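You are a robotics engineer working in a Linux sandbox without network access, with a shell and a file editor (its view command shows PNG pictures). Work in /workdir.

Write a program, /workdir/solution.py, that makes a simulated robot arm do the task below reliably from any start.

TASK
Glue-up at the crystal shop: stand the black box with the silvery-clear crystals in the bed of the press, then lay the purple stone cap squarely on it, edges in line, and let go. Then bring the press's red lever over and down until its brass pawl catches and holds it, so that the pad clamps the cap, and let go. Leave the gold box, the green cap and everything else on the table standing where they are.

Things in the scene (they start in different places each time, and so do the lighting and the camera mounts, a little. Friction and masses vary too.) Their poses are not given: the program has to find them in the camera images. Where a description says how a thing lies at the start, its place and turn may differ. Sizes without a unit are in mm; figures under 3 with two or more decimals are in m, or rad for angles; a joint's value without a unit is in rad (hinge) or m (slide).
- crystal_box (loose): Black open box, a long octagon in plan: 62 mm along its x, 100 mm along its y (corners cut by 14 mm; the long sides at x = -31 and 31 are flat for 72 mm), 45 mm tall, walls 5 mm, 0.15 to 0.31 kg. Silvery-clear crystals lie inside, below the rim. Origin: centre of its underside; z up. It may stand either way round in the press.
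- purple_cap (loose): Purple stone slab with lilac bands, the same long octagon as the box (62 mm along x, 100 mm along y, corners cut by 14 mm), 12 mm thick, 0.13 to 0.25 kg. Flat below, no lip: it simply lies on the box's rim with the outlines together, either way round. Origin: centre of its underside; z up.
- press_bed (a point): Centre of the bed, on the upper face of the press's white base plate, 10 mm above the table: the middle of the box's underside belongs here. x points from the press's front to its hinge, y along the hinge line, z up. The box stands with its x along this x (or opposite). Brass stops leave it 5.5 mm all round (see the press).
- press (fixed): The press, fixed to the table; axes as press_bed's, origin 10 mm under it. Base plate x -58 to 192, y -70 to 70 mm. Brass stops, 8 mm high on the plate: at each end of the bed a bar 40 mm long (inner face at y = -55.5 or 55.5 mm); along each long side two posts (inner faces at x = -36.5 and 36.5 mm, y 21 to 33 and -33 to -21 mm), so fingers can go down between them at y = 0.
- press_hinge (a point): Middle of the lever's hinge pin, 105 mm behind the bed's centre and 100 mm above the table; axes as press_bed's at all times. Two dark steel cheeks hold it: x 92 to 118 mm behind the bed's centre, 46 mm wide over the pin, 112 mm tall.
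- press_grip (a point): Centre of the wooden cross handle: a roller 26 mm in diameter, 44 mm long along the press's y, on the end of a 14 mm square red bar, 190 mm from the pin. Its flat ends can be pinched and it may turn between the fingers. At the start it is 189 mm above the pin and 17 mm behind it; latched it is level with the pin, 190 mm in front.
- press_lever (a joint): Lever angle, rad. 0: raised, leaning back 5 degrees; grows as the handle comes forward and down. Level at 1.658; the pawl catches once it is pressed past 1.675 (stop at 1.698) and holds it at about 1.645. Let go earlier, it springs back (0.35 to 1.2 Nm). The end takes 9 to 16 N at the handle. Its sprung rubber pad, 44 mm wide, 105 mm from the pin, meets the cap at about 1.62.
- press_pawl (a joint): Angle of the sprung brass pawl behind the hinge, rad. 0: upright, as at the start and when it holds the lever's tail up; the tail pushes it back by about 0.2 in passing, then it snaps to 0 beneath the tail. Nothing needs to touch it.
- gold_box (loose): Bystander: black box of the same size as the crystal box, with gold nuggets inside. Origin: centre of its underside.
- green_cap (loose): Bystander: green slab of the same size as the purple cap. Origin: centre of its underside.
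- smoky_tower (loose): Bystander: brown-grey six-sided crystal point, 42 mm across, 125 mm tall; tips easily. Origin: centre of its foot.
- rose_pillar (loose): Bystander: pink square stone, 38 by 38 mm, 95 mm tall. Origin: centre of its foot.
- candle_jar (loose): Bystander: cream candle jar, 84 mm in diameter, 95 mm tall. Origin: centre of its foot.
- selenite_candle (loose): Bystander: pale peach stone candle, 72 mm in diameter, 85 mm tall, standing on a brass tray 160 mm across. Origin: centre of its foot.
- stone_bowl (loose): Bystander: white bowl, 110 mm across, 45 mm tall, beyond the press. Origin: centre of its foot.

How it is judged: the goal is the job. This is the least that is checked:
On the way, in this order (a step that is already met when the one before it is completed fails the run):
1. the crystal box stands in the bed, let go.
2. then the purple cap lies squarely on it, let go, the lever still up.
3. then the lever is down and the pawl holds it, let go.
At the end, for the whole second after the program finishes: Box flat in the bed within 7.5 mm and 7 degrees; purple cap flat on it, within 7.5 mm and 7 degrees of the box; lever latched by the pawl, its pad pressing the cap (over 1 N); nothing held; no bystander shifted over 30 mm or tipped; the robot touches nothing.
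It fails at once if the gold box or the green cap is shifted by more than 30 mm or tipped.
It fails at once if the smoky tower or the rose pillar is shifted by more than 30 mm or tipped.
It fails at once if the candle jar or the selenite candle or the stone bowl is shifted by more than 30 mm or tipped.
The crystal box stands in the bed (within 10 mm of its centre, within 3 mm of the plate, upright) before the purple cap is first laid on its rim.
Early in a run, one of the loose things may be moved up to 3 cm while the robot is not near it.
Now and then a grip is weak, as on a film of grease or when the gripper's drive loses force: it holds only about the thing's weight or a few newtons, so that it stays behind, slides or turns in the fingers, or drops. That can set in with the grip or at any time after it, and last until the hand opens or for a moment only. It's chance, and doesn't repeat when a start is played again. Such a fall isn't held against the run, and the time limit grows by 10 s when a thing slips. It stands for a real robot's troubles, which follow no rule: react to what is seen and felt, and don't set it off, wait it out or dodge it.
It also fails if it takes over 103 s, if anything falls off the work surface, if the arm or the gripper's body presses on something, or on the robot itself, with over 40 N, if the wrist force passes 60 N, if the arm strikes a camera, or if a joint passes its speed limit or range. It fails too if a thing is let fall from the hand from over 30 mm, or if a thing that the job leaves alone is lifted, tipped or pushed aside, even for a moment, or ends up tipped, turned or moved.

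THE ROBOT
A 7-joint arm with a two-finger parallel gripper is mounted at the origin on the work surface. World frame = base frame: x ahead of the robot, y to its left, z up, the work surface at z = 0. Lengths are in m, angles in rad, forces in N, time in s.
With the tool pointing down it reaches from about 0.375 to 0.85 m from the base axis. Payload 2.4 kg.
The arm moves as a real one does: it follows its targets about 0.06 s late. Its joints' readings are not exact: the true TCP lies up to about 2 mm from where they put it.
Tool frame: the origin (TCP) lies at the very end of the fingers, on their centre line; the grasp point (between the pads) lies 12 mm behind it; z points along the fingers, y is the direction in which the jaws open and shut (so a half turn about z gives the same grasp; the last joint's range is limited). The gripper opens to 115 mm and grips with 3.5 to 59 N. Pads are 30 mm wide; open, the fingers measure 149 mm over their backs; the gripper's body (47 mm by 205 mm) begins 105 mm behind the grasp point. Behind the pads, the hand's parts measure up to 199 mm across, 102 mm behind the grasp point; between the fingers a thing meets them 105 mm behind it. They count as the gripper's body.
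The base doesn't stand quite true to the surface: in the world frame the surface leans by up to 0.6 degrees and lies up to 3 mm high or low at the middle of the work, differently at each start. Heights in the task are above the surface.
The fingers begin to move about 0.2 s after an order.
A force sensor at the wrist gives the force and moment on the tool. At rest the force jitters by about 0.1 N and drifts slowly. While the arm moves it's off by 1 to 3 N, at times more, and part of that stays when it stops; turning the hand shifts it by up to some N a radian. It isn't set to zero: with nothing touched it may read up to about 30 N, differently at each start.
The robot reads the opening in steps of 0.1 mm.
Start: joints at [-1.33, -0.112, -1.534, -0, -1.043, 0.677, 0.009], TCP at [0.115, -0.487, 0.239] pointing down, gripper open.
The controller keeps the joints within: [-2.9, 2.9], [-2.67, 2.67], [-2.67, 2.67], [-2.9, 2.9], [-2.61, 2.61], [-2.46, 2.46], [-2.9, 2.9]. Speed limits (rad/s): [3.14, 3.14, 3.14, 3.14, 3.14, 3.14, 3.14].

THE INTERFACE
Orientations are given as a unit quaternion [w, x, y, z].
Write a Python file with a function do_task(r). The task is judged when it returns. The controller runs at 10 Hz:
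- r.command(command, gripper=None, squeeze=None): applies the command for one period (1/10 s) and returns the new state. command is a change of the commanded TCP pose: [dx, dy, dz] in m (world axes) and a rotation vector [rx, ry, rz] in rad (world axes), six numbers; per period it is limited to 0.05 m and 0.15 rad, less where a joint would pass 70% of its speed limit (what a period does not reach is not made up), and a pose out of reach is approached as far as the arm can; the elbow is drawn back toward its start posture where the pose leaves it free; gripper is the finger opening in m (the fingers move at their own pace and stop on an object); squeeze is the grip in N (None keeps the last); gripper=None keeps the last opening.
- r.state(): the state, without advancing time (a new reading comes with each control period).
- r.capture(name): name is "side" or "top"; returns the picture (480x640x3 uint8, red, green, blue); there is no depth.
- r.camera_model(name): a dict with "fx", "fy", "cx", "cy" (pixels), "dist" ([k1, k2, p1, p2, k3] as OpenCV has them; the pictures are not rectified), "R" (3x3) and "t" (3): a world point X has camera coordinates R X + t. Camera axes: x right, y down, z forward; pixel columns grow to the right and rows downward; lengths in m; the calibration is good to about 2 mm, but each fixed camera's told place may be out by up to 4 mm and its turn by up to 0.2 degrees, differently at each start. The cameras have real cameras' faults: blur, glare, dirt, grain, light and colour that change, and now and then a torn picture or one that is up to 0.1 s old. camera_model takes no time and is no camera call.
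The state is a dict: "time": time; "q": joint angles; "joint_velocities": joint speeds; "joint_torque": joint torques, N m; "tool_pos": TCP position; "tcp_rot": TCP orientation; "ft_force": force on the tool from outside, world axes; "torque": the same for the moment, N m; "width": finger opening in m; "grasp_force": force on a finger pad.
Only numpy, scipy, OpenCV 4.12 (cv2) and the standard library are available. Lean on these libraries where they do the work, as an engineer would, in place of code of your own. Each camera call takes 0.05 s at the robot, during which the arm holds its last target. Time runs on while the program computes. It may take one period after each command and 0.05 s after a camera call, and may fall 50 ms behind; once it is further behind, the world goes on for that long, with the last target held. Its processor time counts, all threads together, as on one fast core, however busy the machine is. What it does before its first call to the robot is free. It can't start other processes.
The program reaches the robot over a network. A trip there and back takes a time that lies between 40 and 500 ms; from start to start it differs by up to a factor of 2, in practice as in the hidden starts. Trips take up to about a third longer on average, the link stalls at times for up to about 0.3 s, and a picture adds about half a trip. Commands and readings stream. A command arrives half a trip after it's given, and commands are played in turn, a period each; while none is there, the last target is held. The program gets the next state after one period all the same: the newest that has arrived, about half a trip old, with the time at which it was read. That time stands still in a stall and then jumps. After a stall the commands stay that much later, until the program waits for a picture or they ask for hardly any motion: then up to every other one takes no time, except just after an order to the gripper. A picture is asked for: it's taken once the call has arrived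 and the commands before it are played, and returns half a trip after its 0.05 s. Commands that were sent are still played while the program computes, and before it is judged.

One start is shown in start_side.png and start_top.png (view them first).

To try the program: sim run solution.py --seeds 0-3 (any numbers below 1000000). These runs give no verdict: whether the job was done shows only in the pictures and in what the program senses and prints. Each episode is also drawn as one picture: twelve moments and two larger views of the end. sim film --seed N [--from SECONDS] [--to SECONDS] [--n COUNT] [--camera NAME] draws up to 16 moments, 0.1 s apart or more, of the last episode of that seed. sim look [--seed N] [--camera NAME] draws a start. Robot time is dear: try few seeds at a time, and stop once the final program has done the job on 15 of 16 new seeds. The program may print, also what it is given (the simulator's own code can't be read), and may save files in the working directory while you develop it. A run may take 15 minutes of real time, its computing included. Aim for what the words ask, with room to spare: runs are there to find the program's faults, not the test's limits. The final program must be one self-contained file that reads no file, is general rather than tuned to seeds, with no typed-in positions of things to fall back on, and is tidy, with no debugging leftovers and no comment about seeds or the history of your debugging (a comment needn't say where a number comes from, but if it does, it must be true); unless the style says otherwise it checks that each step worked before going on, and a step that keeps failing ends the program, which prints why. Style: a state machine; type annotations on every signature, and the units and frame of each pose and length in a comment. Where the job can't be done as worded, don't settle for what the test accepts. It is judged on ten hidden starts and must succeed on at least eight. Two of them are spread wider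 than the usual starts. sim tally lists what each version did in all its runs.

View /workdir/start_side.png

View /workdir/start_top.png

```bash
cd /workdir; ls -la; sim --help; sim run --help; sim look --help; sim film --help; python -V; nproc
```

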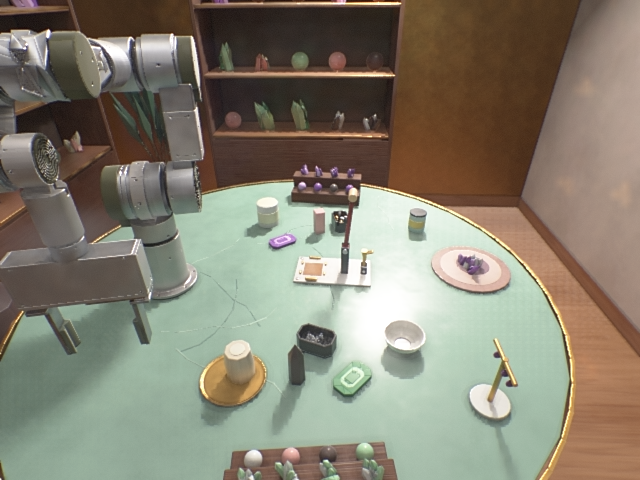

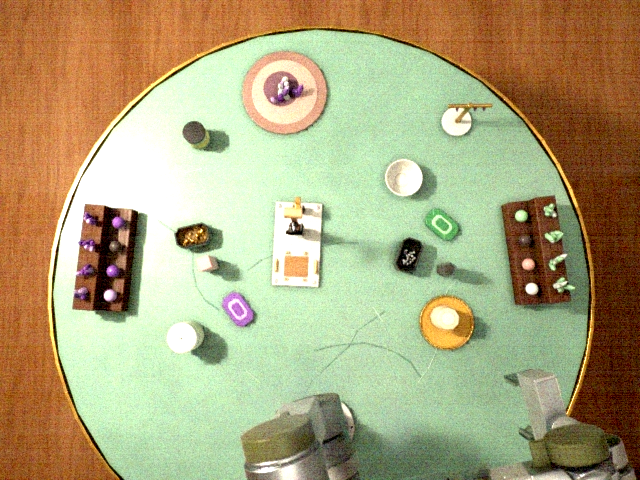

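```text
total 1024
drwxr-xr-x  3 agent agent   4096 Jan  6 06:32 .
drwxr-xr-x 23 root  root    4096 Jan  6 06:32 ..
drwxr-xr-x  2 agent agent   4096 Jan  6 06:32 pics
-rw-r--r--  1 agent agent 403557 Jan  1  1970 start_side.png
-rw-r--r--  1 agent agent 629232 Jan  1  1970 start_top.png
usage: sim [-h] {run,look,film,tally} ...

positional arguments:
  {run,look,film,tally}

options:
  -h, --help            show this help message and exit
usage: sim run [-h] [--seeds SEEDS] [--film] program

positional arguments:
  program

options:
  -h, --help     show this help message and exit
  --seeds SEEDS
  --film
usage: sim look [-h] [--seed SEED] [--camera CAMERA]

options:
  -h, --help       show this help message and exit
  --seed SEED
  --camera CAMERA
usage: sim film [-h] [--seed SEED] [--from START] [--to STOP] [--n N]
                [--camera CAMERA]

options:
  -h, --help       show this help message and exit
  --seed SEED
  --from START
  --to STOP
  --n N
  --camera CAMERA
Python 3.13.15
4
```

```bash
cd /workdir; for s in 0 1 2; do sim look --seed $s; done; sim look --seed 3 --camera top; ls -la pics; sim tally; pip list 2>/dev/null
```

```text
picture: /workdir/pics/look_1.png
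picture: /workdir/pics/look_2.png
picture: /workdir/pics/look_3.png
picture: /workdir/pics/look_4.png
total 1636
drwxr-xr-x 2 agent agent   4096 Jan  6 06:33 .
drwxr-xr-x 3 agent agent   4096 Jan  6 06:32 ..
-rw-r--r-- 1 agent agent 409966 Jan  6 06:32 look_1.png
-rw-r--r-- 1 agent agent 401516 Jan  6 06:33 look_2.png
-rw-r--r-- 1 agent agent 411887 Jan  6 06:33 look_3.png
-rw-r--r-- 1 agent agent 433399 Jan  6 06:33 look_4.png
no runs yet
```

```bash
cd /workdir; mkdir -p data; cat > probe.py <<'E'
import numpy as np, pickle, time, os
def do_task(r):
    d={'s':r.state()}
    print(d['s'])
    for c in ('top','side'):
        d[c+'_m']=r.camera_model(c)
        d[c]=[]
        for i in range(4):
            d[c].append(r.capture(c)); print(c,r.state()['time'])
    print(d['top_m'],d['side_m'])
    n=len(os.listdir('/workdir/data'))
    pickle.dump(d,open('/workdir/data/p%02d_%d.pkl'%(n,os.getpid()),'wb'))
E
sim run probe.py --seeds 0-7; ls data pics
```

```text
seed 0: ran (3.38 s)
  peaks (forces smoothed over 0.04 s; joint_speed as a share of its limit): {'wrist_N': 0.15, 'joint_speed': 0.0}
  printed:
    {'time': 0.0, 'q': array([-1.33022039e+00, -1.06376601e-01, -1.53373510e+00,  1.40672327e-03,
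           -1.04569771e+00,  6.76871454e-01,  8.80520255e-03]), 'joint_velocities': array([-0.00420549, -0.000457  , -0.00041392, -0.00140721,  0.00202906,
            0.00344199,  0.00054678]), 'joint_torque': array([-9.91928125e-02, -3.39504816e+01,  4.84472677e+01, -1.71698565e+00,
            2.86850256e+00,  5.94618957e-02,  1.40265435e-02]), 'tool_pos': array([ 0.11507671, -0.48470215,  0.23543353]), 'tcp_rot': array([-0.00286354,  0.62051738,  0.78418131,  0.00310679]), 'ft_force': array([  3.27268756,   6.10793689, -10.21917327]), 'torque': array([ 0.19570587, -0.21248813, -0.06761708]), 'grasp_force': 0.0, 'width': 0.115326}
    top 0.2
    top 0.45
    top 0.7083
    top 0.9667
    side 1.225
    side 1.4833
    side 1.75
    side 2.0167
    {'fx': 509.1, 'fy': 509.1, 'cx': 317.3, 'cy': 246.6, 'dist': array([-0.0003,  0.    ,  0.    ,  0.    ,  0.    ]), 'R': array([[-0.00592934, -0.99997507, -0.00383402],
           [-0.99660342,  0.00622419, -0.08211511],
           [ 0.08213692,  0.0033341 , -0.99661548]]), 't': array([-0.01198457,  0.53011323,  1.46811099])} {'fx': 392.82, 'fy': 392.22, 'cx': 321.86, 'cy': 243.25, 'dist': array([-0.05363,  0.0599 ,  0.00045,  0.00134, -0.0205 ]), 'R': array([[ 0.99982308,  0.01632746,  0.00933977],
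           [ 0.01637258, -0.51095572, -0.8594511 ],
           [-0.00926045,  0.85945196, -0.51113264]]), 't': array([-0.52150066,  0.14190971,  1.24973641])}
seed 1: ran (3.12 s)
  peaks (forces smoothed over 0.04 s; joint_speed as a share of its limit): {'wrist_N': 0.13, 'joint_speed': 0.0}
  printed:
    {'time': 0.0, 'q': array([-1.33030685e+00, -1.06337226e-01, -1.53373882e+00,  1.35502490e-03,
           -1.04559727e+00,  6.76860005e-01,  8.80033464e-03]), 'joint_velocities': array([-0.00343958,  0.00051869,  0.00416916,  0.00108083,  0.00242996,
            0.00087029,  0.00133216]), 'joint_torque': array([ 2.51037004e-01, -3.41663909e+01,  4.84497386e+01, -1.63596009e+00,
            2.87234923e+00,  7.59966680e-02,  1.38673349e-02]), 'tool_pos': array([ 0.11502181, -0.48476349,  0.23542074]), 'tcp_rot': array([-0.00285192,  0.62055249,  0.78415373,  0.00306563]), 'ft_force': array([ 0.85924431, -5.95275819, -2.63865642]), 'torque': array([-0.06742274, -0.01543008, -0.01659918]), 'grasp_force': 0.0, 'width': 0.115326}
    top 0.1667
    top 0.4
    top 0.625
    top 0.85
    side 1.0667
    side 1.3
    side 1.5333
    side 1.7583
    {'fx': 509.1, 'fy': 509.1, 'cx': 317.3, 'cy': 246.6, 'dist': array([-0.0003,  0.    ,  0.    ,  0.    ,  0.    ]), 'R': array([[-2.02057924e-02, -9.99795219e-01, -1.11639446e-03],
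           [-9.96419580e-01,  2.02292348e-02, -8.20901869e-02],
           [ 8.20959602e-02, -5.46299975e-04, -9.96624280e-01]]), 't': array([0.00875119, 0.52897295, 1.48903534])} {'fx': 392.82, 'fy': 392.22, 'cx': 321.86, 'cy': 243.25, 'dist': array([-0.05363,  0.0599 ,  0.00045,  0.00134, -0.0205 ]), 'R': array([[ 0.99949759, -0.00121794, -0.03167141],
           [-0.02754931, -0.52747034, -0.84912665],
           [-0.01567155,  0.84957257, -0.52723889]]), 't': array([-0.51264374,  0.16583665,  1.24847593])}
seed 2: ran (2.75 s)
  peaks (forces smoothed over 0.04 s; joint_speed as a share of its limit): {'wrist_N': 0.06, 'joint_speed': 0.0}
  printed:
    {'time': 0.0, 'q': array([-1.33013813e+00, -1.06385597e-01, -1.53373394e+00,  2.99169388e-05,
           -1.04563137e+00,  6.76885273e-01,  8.80007998e-03]), 'joint_velocities': array([ 0.00185842,  0.0014074 ,  0.00294475, -0.0016769 ,  0.00265031,
            0.00096162,  0.00040598]), 'joint_torque': array([-1.82907448e-01, -3.38945367e+01,  4.84282188e+01, -4.10995839e+00,
            2.89715239e+00,  5.68236110e-02, -2.22712715e-03]), 'tool_pos': array([ 0.11447937, -0.48487416,  0.23546641]), 'tcp_rot': array([-0.00325675,  0.62056274,  0.78414589,  0.00254981]), 'ft_force': array([-0.24631904, -2.16158386, -8.80438384]), 'torque': array([ 0.00270525,  0.13984434, -0.03677253]), 'grasp_force': 0.0, 'width': 0.115326}
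    top 0.1417
    top 0.3167
    top 0.5
    top 0.6833
    side 0.8667
    side 1.0417
    side 1.2333
    side 1.4083
    {'fx': 509.1, 'fy': 509.1, 'cx': 317.3, 'cy': 246.6, 'dist': array([-0.0003,  0.    ,  0.    ,  0.    ,  0.    ]), 'R': array([[ 0.01488307, -0.9997601 ,  0.01606991],
           [-0.99600485, -0.01623861, -0.08781031],
           [ 0.08805019, -0.01469882, -0.99600758]]), 't': array([-0.02519089,  0.53210305,  1.48784439])} {'fx': 392.82, 'fy': 392.22, 'cx': 321.86, 'cy': 243.25, 'dist': array([-0.05363,  0.0599 ,  0.00045,  0.00134, -0.0205 ]), 'R': array([[ 0.99989991,  0.00547235,  0.01304729],
           [ 0.01392626, -0.54345436, -0.83932319],
           [ 0.00249754,  0.83942088, -0.54347618]]), 't': array([-0.52934757,  0.13038658,  1.25188564])}
seed 3: ran (2.88 s)
  peaks (forces smoothed over 0.04 s; joint_speed as a share of its limit): {'wrist_N': 1.16, 'joint_speed': 0.01}
  printed:
    {'time': 0.0, 'q': array([-1.33006672e+00, -1.06667532e-01, -1.54427187e+00, -1.76058895e-05,
           -1.04542325e+00,  6.76754665e-01,  8.79999498e-03]), 'joint_velocities': array([-3.97211439e-03,  2.09812831e-02, -2.61803885e-02, -5.01021673e-05,
           -9.98707908e-03,  3.32592122e-03, -6.02275024e-05]), 'joint_torque': array([-3.37008296e-01, -3.38610959e+01,  3.90472619e+01, -4.03880029e+00,
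            2.71629946e+00,  1.13560491e-01,  1.68368850e-02]), 'tool_pos': array([ 0.11349858, -0.48082559,  0.23003153]), 'tcp_rot': array([-0.00718654,  0.62051705,  0.78414021,  0.00557377]), 'ft_force': array([2.92246858, 0.07989394, 0.45192443]), 'torque': array([ 0.00077583, -0.04247797, -0.03352519]), 'grasp_force': 0.0, 'width': 0.115326}
    top 0.1583
    top 0.3417
    top 0.5417
    top 0.7417
    side 0.9417
    side 1.1333
    side 1.3333
    side 1.525
    {'fx': 509.1, 'fy': 509.1, 'cx': 317.3, 'cy': 246.6, 'dist': array([-0.0003,  0.    ,  0.    ,  0.    ,  0.    ]), 'R': array([[ 0.02341171, -0.99967005, -0.01056802],
           [-0.99723403, -0.02260615, -0.07080437],
           [ 0.07054211,  0.01219644, -0.99743424]]), 't': array([1.38967936e-03, 5.07056871e-01, 1.49560581e+00])} {'fx': 392.82, 'fy': 392.22, 'cx': 321.86, 'cy': 243.25, 'dist': array([-0.05363,  0.0599 ,  0.00045,  0.00134, -0.0205 ]), 'R': array([[ 9.99779372e-01,  1.03467850e-02,  1.82798288e-02],
           [ 2.09960570e-02, -5.17597597e-01, -8.55366526e-01],
           [ 6.11301855e-04,  8.55561612e-01, -5.17700641e-01]]), 't': array([-0.50632935,  0.14053581,  1.22379631])}
seed 4: ran (3.03 s)
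  peaks (forces smoothed over 0.04 s; joint_speed as a share of its limit): {'wrist_N': 1.12, 'joint_speed': 0.01}
  printed:
    {'time': 0.0, 'q': array([-1.33019551e+00, -1.06661476e-01, -1.54426491e+00,  1.00686655e-04,
           -1.04534498e+00,  6.76749649e-01,  8.79310030e-03]), 'joint_velocities': array([-0.00265637,  0.0186016 , -0.02764629, -0.00266215, -0.00855386,
            0.00352083, -0.00015414]), 'joint_torque': array([ 2.13463618e-01, -3.39232711e+01,  3.90388884e+01, -3.96428443e+00,
            2.72471846e+00,  1.27040290e-01, -5.77630799e-03]), 'tool_pos': array([ 0.11350182, -0.48086708,  0.2300361 ]), 'tcp_rot': array([-0.00711699,  0.62055851,  0.78410789,  0.00559465]), 'ft_force': array([-7.37729834, -0.70039018, -2.18360158]), 'torque': array([ 0.01003426,  0.23288627, -0.04066266]), 'grasp_force': 0.0, 'width': 0.115326}
    top 0.1667
    top 0.3833
    top 0.5917
    top 0.8167
    side 1.0167
    side 1.2417
    side 1.4667
    side 1.6833
    {'fx': 509.1, 'fy': 509.1, 'cx': 317.3, 'cy': 246.6, 'dist': array([-0.0003,  0.    ,  0.    ,  0.    ,  0.    ]), 'R': array([[ 0.01328976, -0.99985569, -0.01058209],
           [-0.99607802, -0.01231223, -0.08761844],
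           [ 0.08747551,  0.01170501, -0.9960979 ]]), 't': array([-1.18516068e-03,  5.34747806e-01,  1.49356722e+00])} {'fx': 392.82, 'fy': 392.22, 'cx': 321.86, 'cy': 243.25, 'dist': array([-0.05363,  0.0599 ,  0.00045,  0.00134, -0.0205 ]), 'R': array([[ 0.99839795,  0.05644765, -0.00389941],
           [ 0.02641512, -0.52593407, -0.85011505],
           [-0.05003783,  0.84865011, -0.52658257]]), 't': array([-0.4900517 ,  0.14136765,  1.29771416])}
seed 5: ran (3.15 s)
  peaks (forces smoothed over 0.04 s; joint_speed as a share of its limit): {'wrist_N': 1.16, 'joint_speed': 0.01}
  printed:
    {'time': 0.0, 'q': array([-1.33010994e+00, -1.06743812e-01, -1.54427496e+00, -1.06683755e-06,
           -1.04547670e+00,  6.76785431e-01,  8.79360364e-03]), 'joint_velocities': array([-0.00501864,  0.01735618, -0.025113  ,  0.00064852, -0.00855999,
            0.00165932, -0.00134988]), 'joint_torque': array([-1.43774666e-01, -3.34304152e+01,  3.90747346e+01, -3.99064952e+00,
            2.76505926e+00,  7.88396014e-02,  1.99556451e-02]), 'tool_pos': array([ 0.11347814, -0.48079852,  0.23006349]), 'tcp_rot': array([-0.00718573,  0.62053054,  0.78412947,  0.00558379]), 'ft_force': array([ 1.32191485, -7.15658224, -1.42673173]), 'torque': array([-0.40298702, -0.11723516,  0.24003152]), 'grasp_force': 0.0, 'width': 0.115326}
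    top 0.1667
    top 0.3917
    top 0.625
    top 0.8583
    side 1.1
    side 1.325
    side 1.5583
    side 1.7917
    {'fx': 509.1, 'fy': 509.1, 'cx': 317.3, 'cy': 246.6, 'dist': array([-0.0003,  0.    ,  0.    ,  0.    ,  0.    ]), 'R': array([[-0.0148464 , -0.99987051,  0.00620911],
           [-0.99688116,  0.01432008, -0.07760721],
           [ 0.07750824, -0.00734193, -0.99696468]]), 't': array([-0.00597888,  0.5180885 ,  1.48146417])} {'fx': 392.82, 'fy': 392.22, 'cx': 321.86, 'cy': 243.25, 'dist': array([-0.05363,  0.0599 ,  0.00045,  0.00134, -0.0205 ]), 'R': array([[ 0.99973343, -0.00671918, -0.02208909],
           [-0.02243918, -0.50804473, -0.86103834],
           [-0.00543677,  0.86130448, -0.50806008]]), 't': array([-0.50360483,  0.18119686,  1.2455042 ])}
seed 6: ran (2.92 s)
  peaks (forces smoothed over 0.04 s; joint_speed as a share of its limit): {'wrist_N': 0.15, 'joint_speed': 0.0}
  printed:
    {'time': 0.0, 'q': array([-1.33029034e+00, -1.06357467e-01, -1.53373835e+00,  1.36439618e-03,
           -1.04568783e+00,  6.76868733e-01,  8.80089713e-03]), 'joint_velocities': array([-0.00126784, -0.00073911,  0.00052431, -0.00051186,  0.00152569,
           -0.00111091,  0.00025082]), 'joint_torque': array([ 1.99056803e-01, -3.40575265e+01,  4.84452004e+01, -1.66210450e+00,
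            2.84156430e+00,  7.41473143e-02,  3.36722120e-03]), 'tool_pos': array([ 0.11502365, -0.48471758,  0.23542372]), 'tcp_rot': array([-0.00288013,  0.62054556,  0.784159  ,  0.00309338]), 'ft_force': array([-3.11311612,  8.18595453,  0.89618471]), 'torque': array([0.23602716, 0.06576635, 0.22139674]), 'grasp_force': 0.0, 'width': 0.115326}
    top 0.1333
    top 0.3083
    top 0.4833
    top 0.6583
    side 0.8417
    side 1.225
    side 1.4
    side 1.575
    {'fx': 509.1, 'fy': 509.1, 'cx': 317.3, 'cy': 246.6, 'dist': array([-0.0003,  0.    ,  0.    ,  0.    ,  0.    ]), 'R': array([[ 1.19489295e-02, -9.99928606e-01,  7.74744671e-05],
           [-9.98088658e-01, -1.19316406e-02, -6.06355159e-02],
           [ 6.06321112e-02,  6.47203118e-04, -9.98159971e-01]]), 't': array([-0.02399695,  0.53138093,  1.49241522])} {'fx': 392.82, 'fy': 392.22, 'cx': 321.86, 'cy': 243.25, 'dist': array([-0.05363,  0.0599 ,  0.00045,  0.00134, -0.0205 ]), 'R': array([[ 0.99881918,  0.04471382,  0.01899799],
           [ 0.03910405, -0.50788278, -0.86053818],
           [-0.0288292 ,  0.86026493, -0.50903155]]), 't': array([-0.50692918,  0.14722773,  1.26577471])}
seed 7: ran (3.15 s)
  peaks (forces smoothed over 0.04 s; joint_speed as a share of its limit): {'wrist_N': 0.06, 'joint_speed': 0.0}
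  printed:
    {'time': 0.0, 'q': array([-1.33011449e+00, -1.06388995e-01, -1.53373544e+00,  2.38436620e-05,
           -1.04570514e+00,  6.76880978e-01,  8.79887952e-03]), 'joint_velocities': array([ 0.00022057,  0.00064303,  0.0032615 , -0.00084947,  0.00082187,
           -0.0005261 , -0.00056826]), 'joint_torque': array([-2.61249328e-01, -3.38823120e+01,  4.84180842e+01, -4.11520958e+00,
            2.87346458e+00,  3.90278712e-02,  1.50635256e-02]), 'tool_pos': array([ 0.11447995, -0.48483939,  0.23546151]), 'tcp_rot': array([-0.0032853 ,  0.62055326,  0.78415321,  0.00256814]), 'ft_force': array([ 1.73179805, -5.73827789,  0.61373924]), 'torque': array([-0.13495516, -0.02725421,  0.06317411]), 'grasp_force': 0.0, 'width': 0.115326}
    top 0.1667
    top 0.3917
    top 0.6333
    top 0.8667
    side 1.1
    side 1.3333
    side 1.5667
    side 1.7917
    {'fx': 509.1, 'fy': 509.1, 'cx': 317.3, 'cy': 246.6, 'dist': array([-0.0003,  0.    ,  0.    ,  0.    ,  0.    ]), 'R': array([[ 0.02896583, -0.99938938, -0.01954101],
           [-0.99493237, -0.02694256, -0.09686939],
           [ 0.09628376,  0.02224789, -0.99510526]]), 't': array([-0.00415475,  0.52639519,  1.46714166])} {'fx': 392.82, 'fy': 392.22, 'cx': 321.86, 'cy': 243.25, 'dist': array([-0.05363,  0.0599 ,  0.00045,  0.00134, -0.0205 ]), 'R': array([[ 9.99790540e-01,  7.55457963e-05, -2.04663442e-02],
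           [-1.74216127e-02, -5.21653564e-01, -8.52979511e-01],
           [-1.07407804e-02,  8.53157403e-01, -5.21542982e-01]]), 't': array([-0.49273498,  0.15311232,  1.26640254])}
8 run
data:
p00_1061.pkl
p01_1057.pkl
p02_1056.pkl
p03_1054.pkl
p04_2640.pkl
p05_2673.pkl
p06_2670.pkl
p07_2676.pkl

pics:
look_1.png
look_2.png
look_3.png
look_4.png
```

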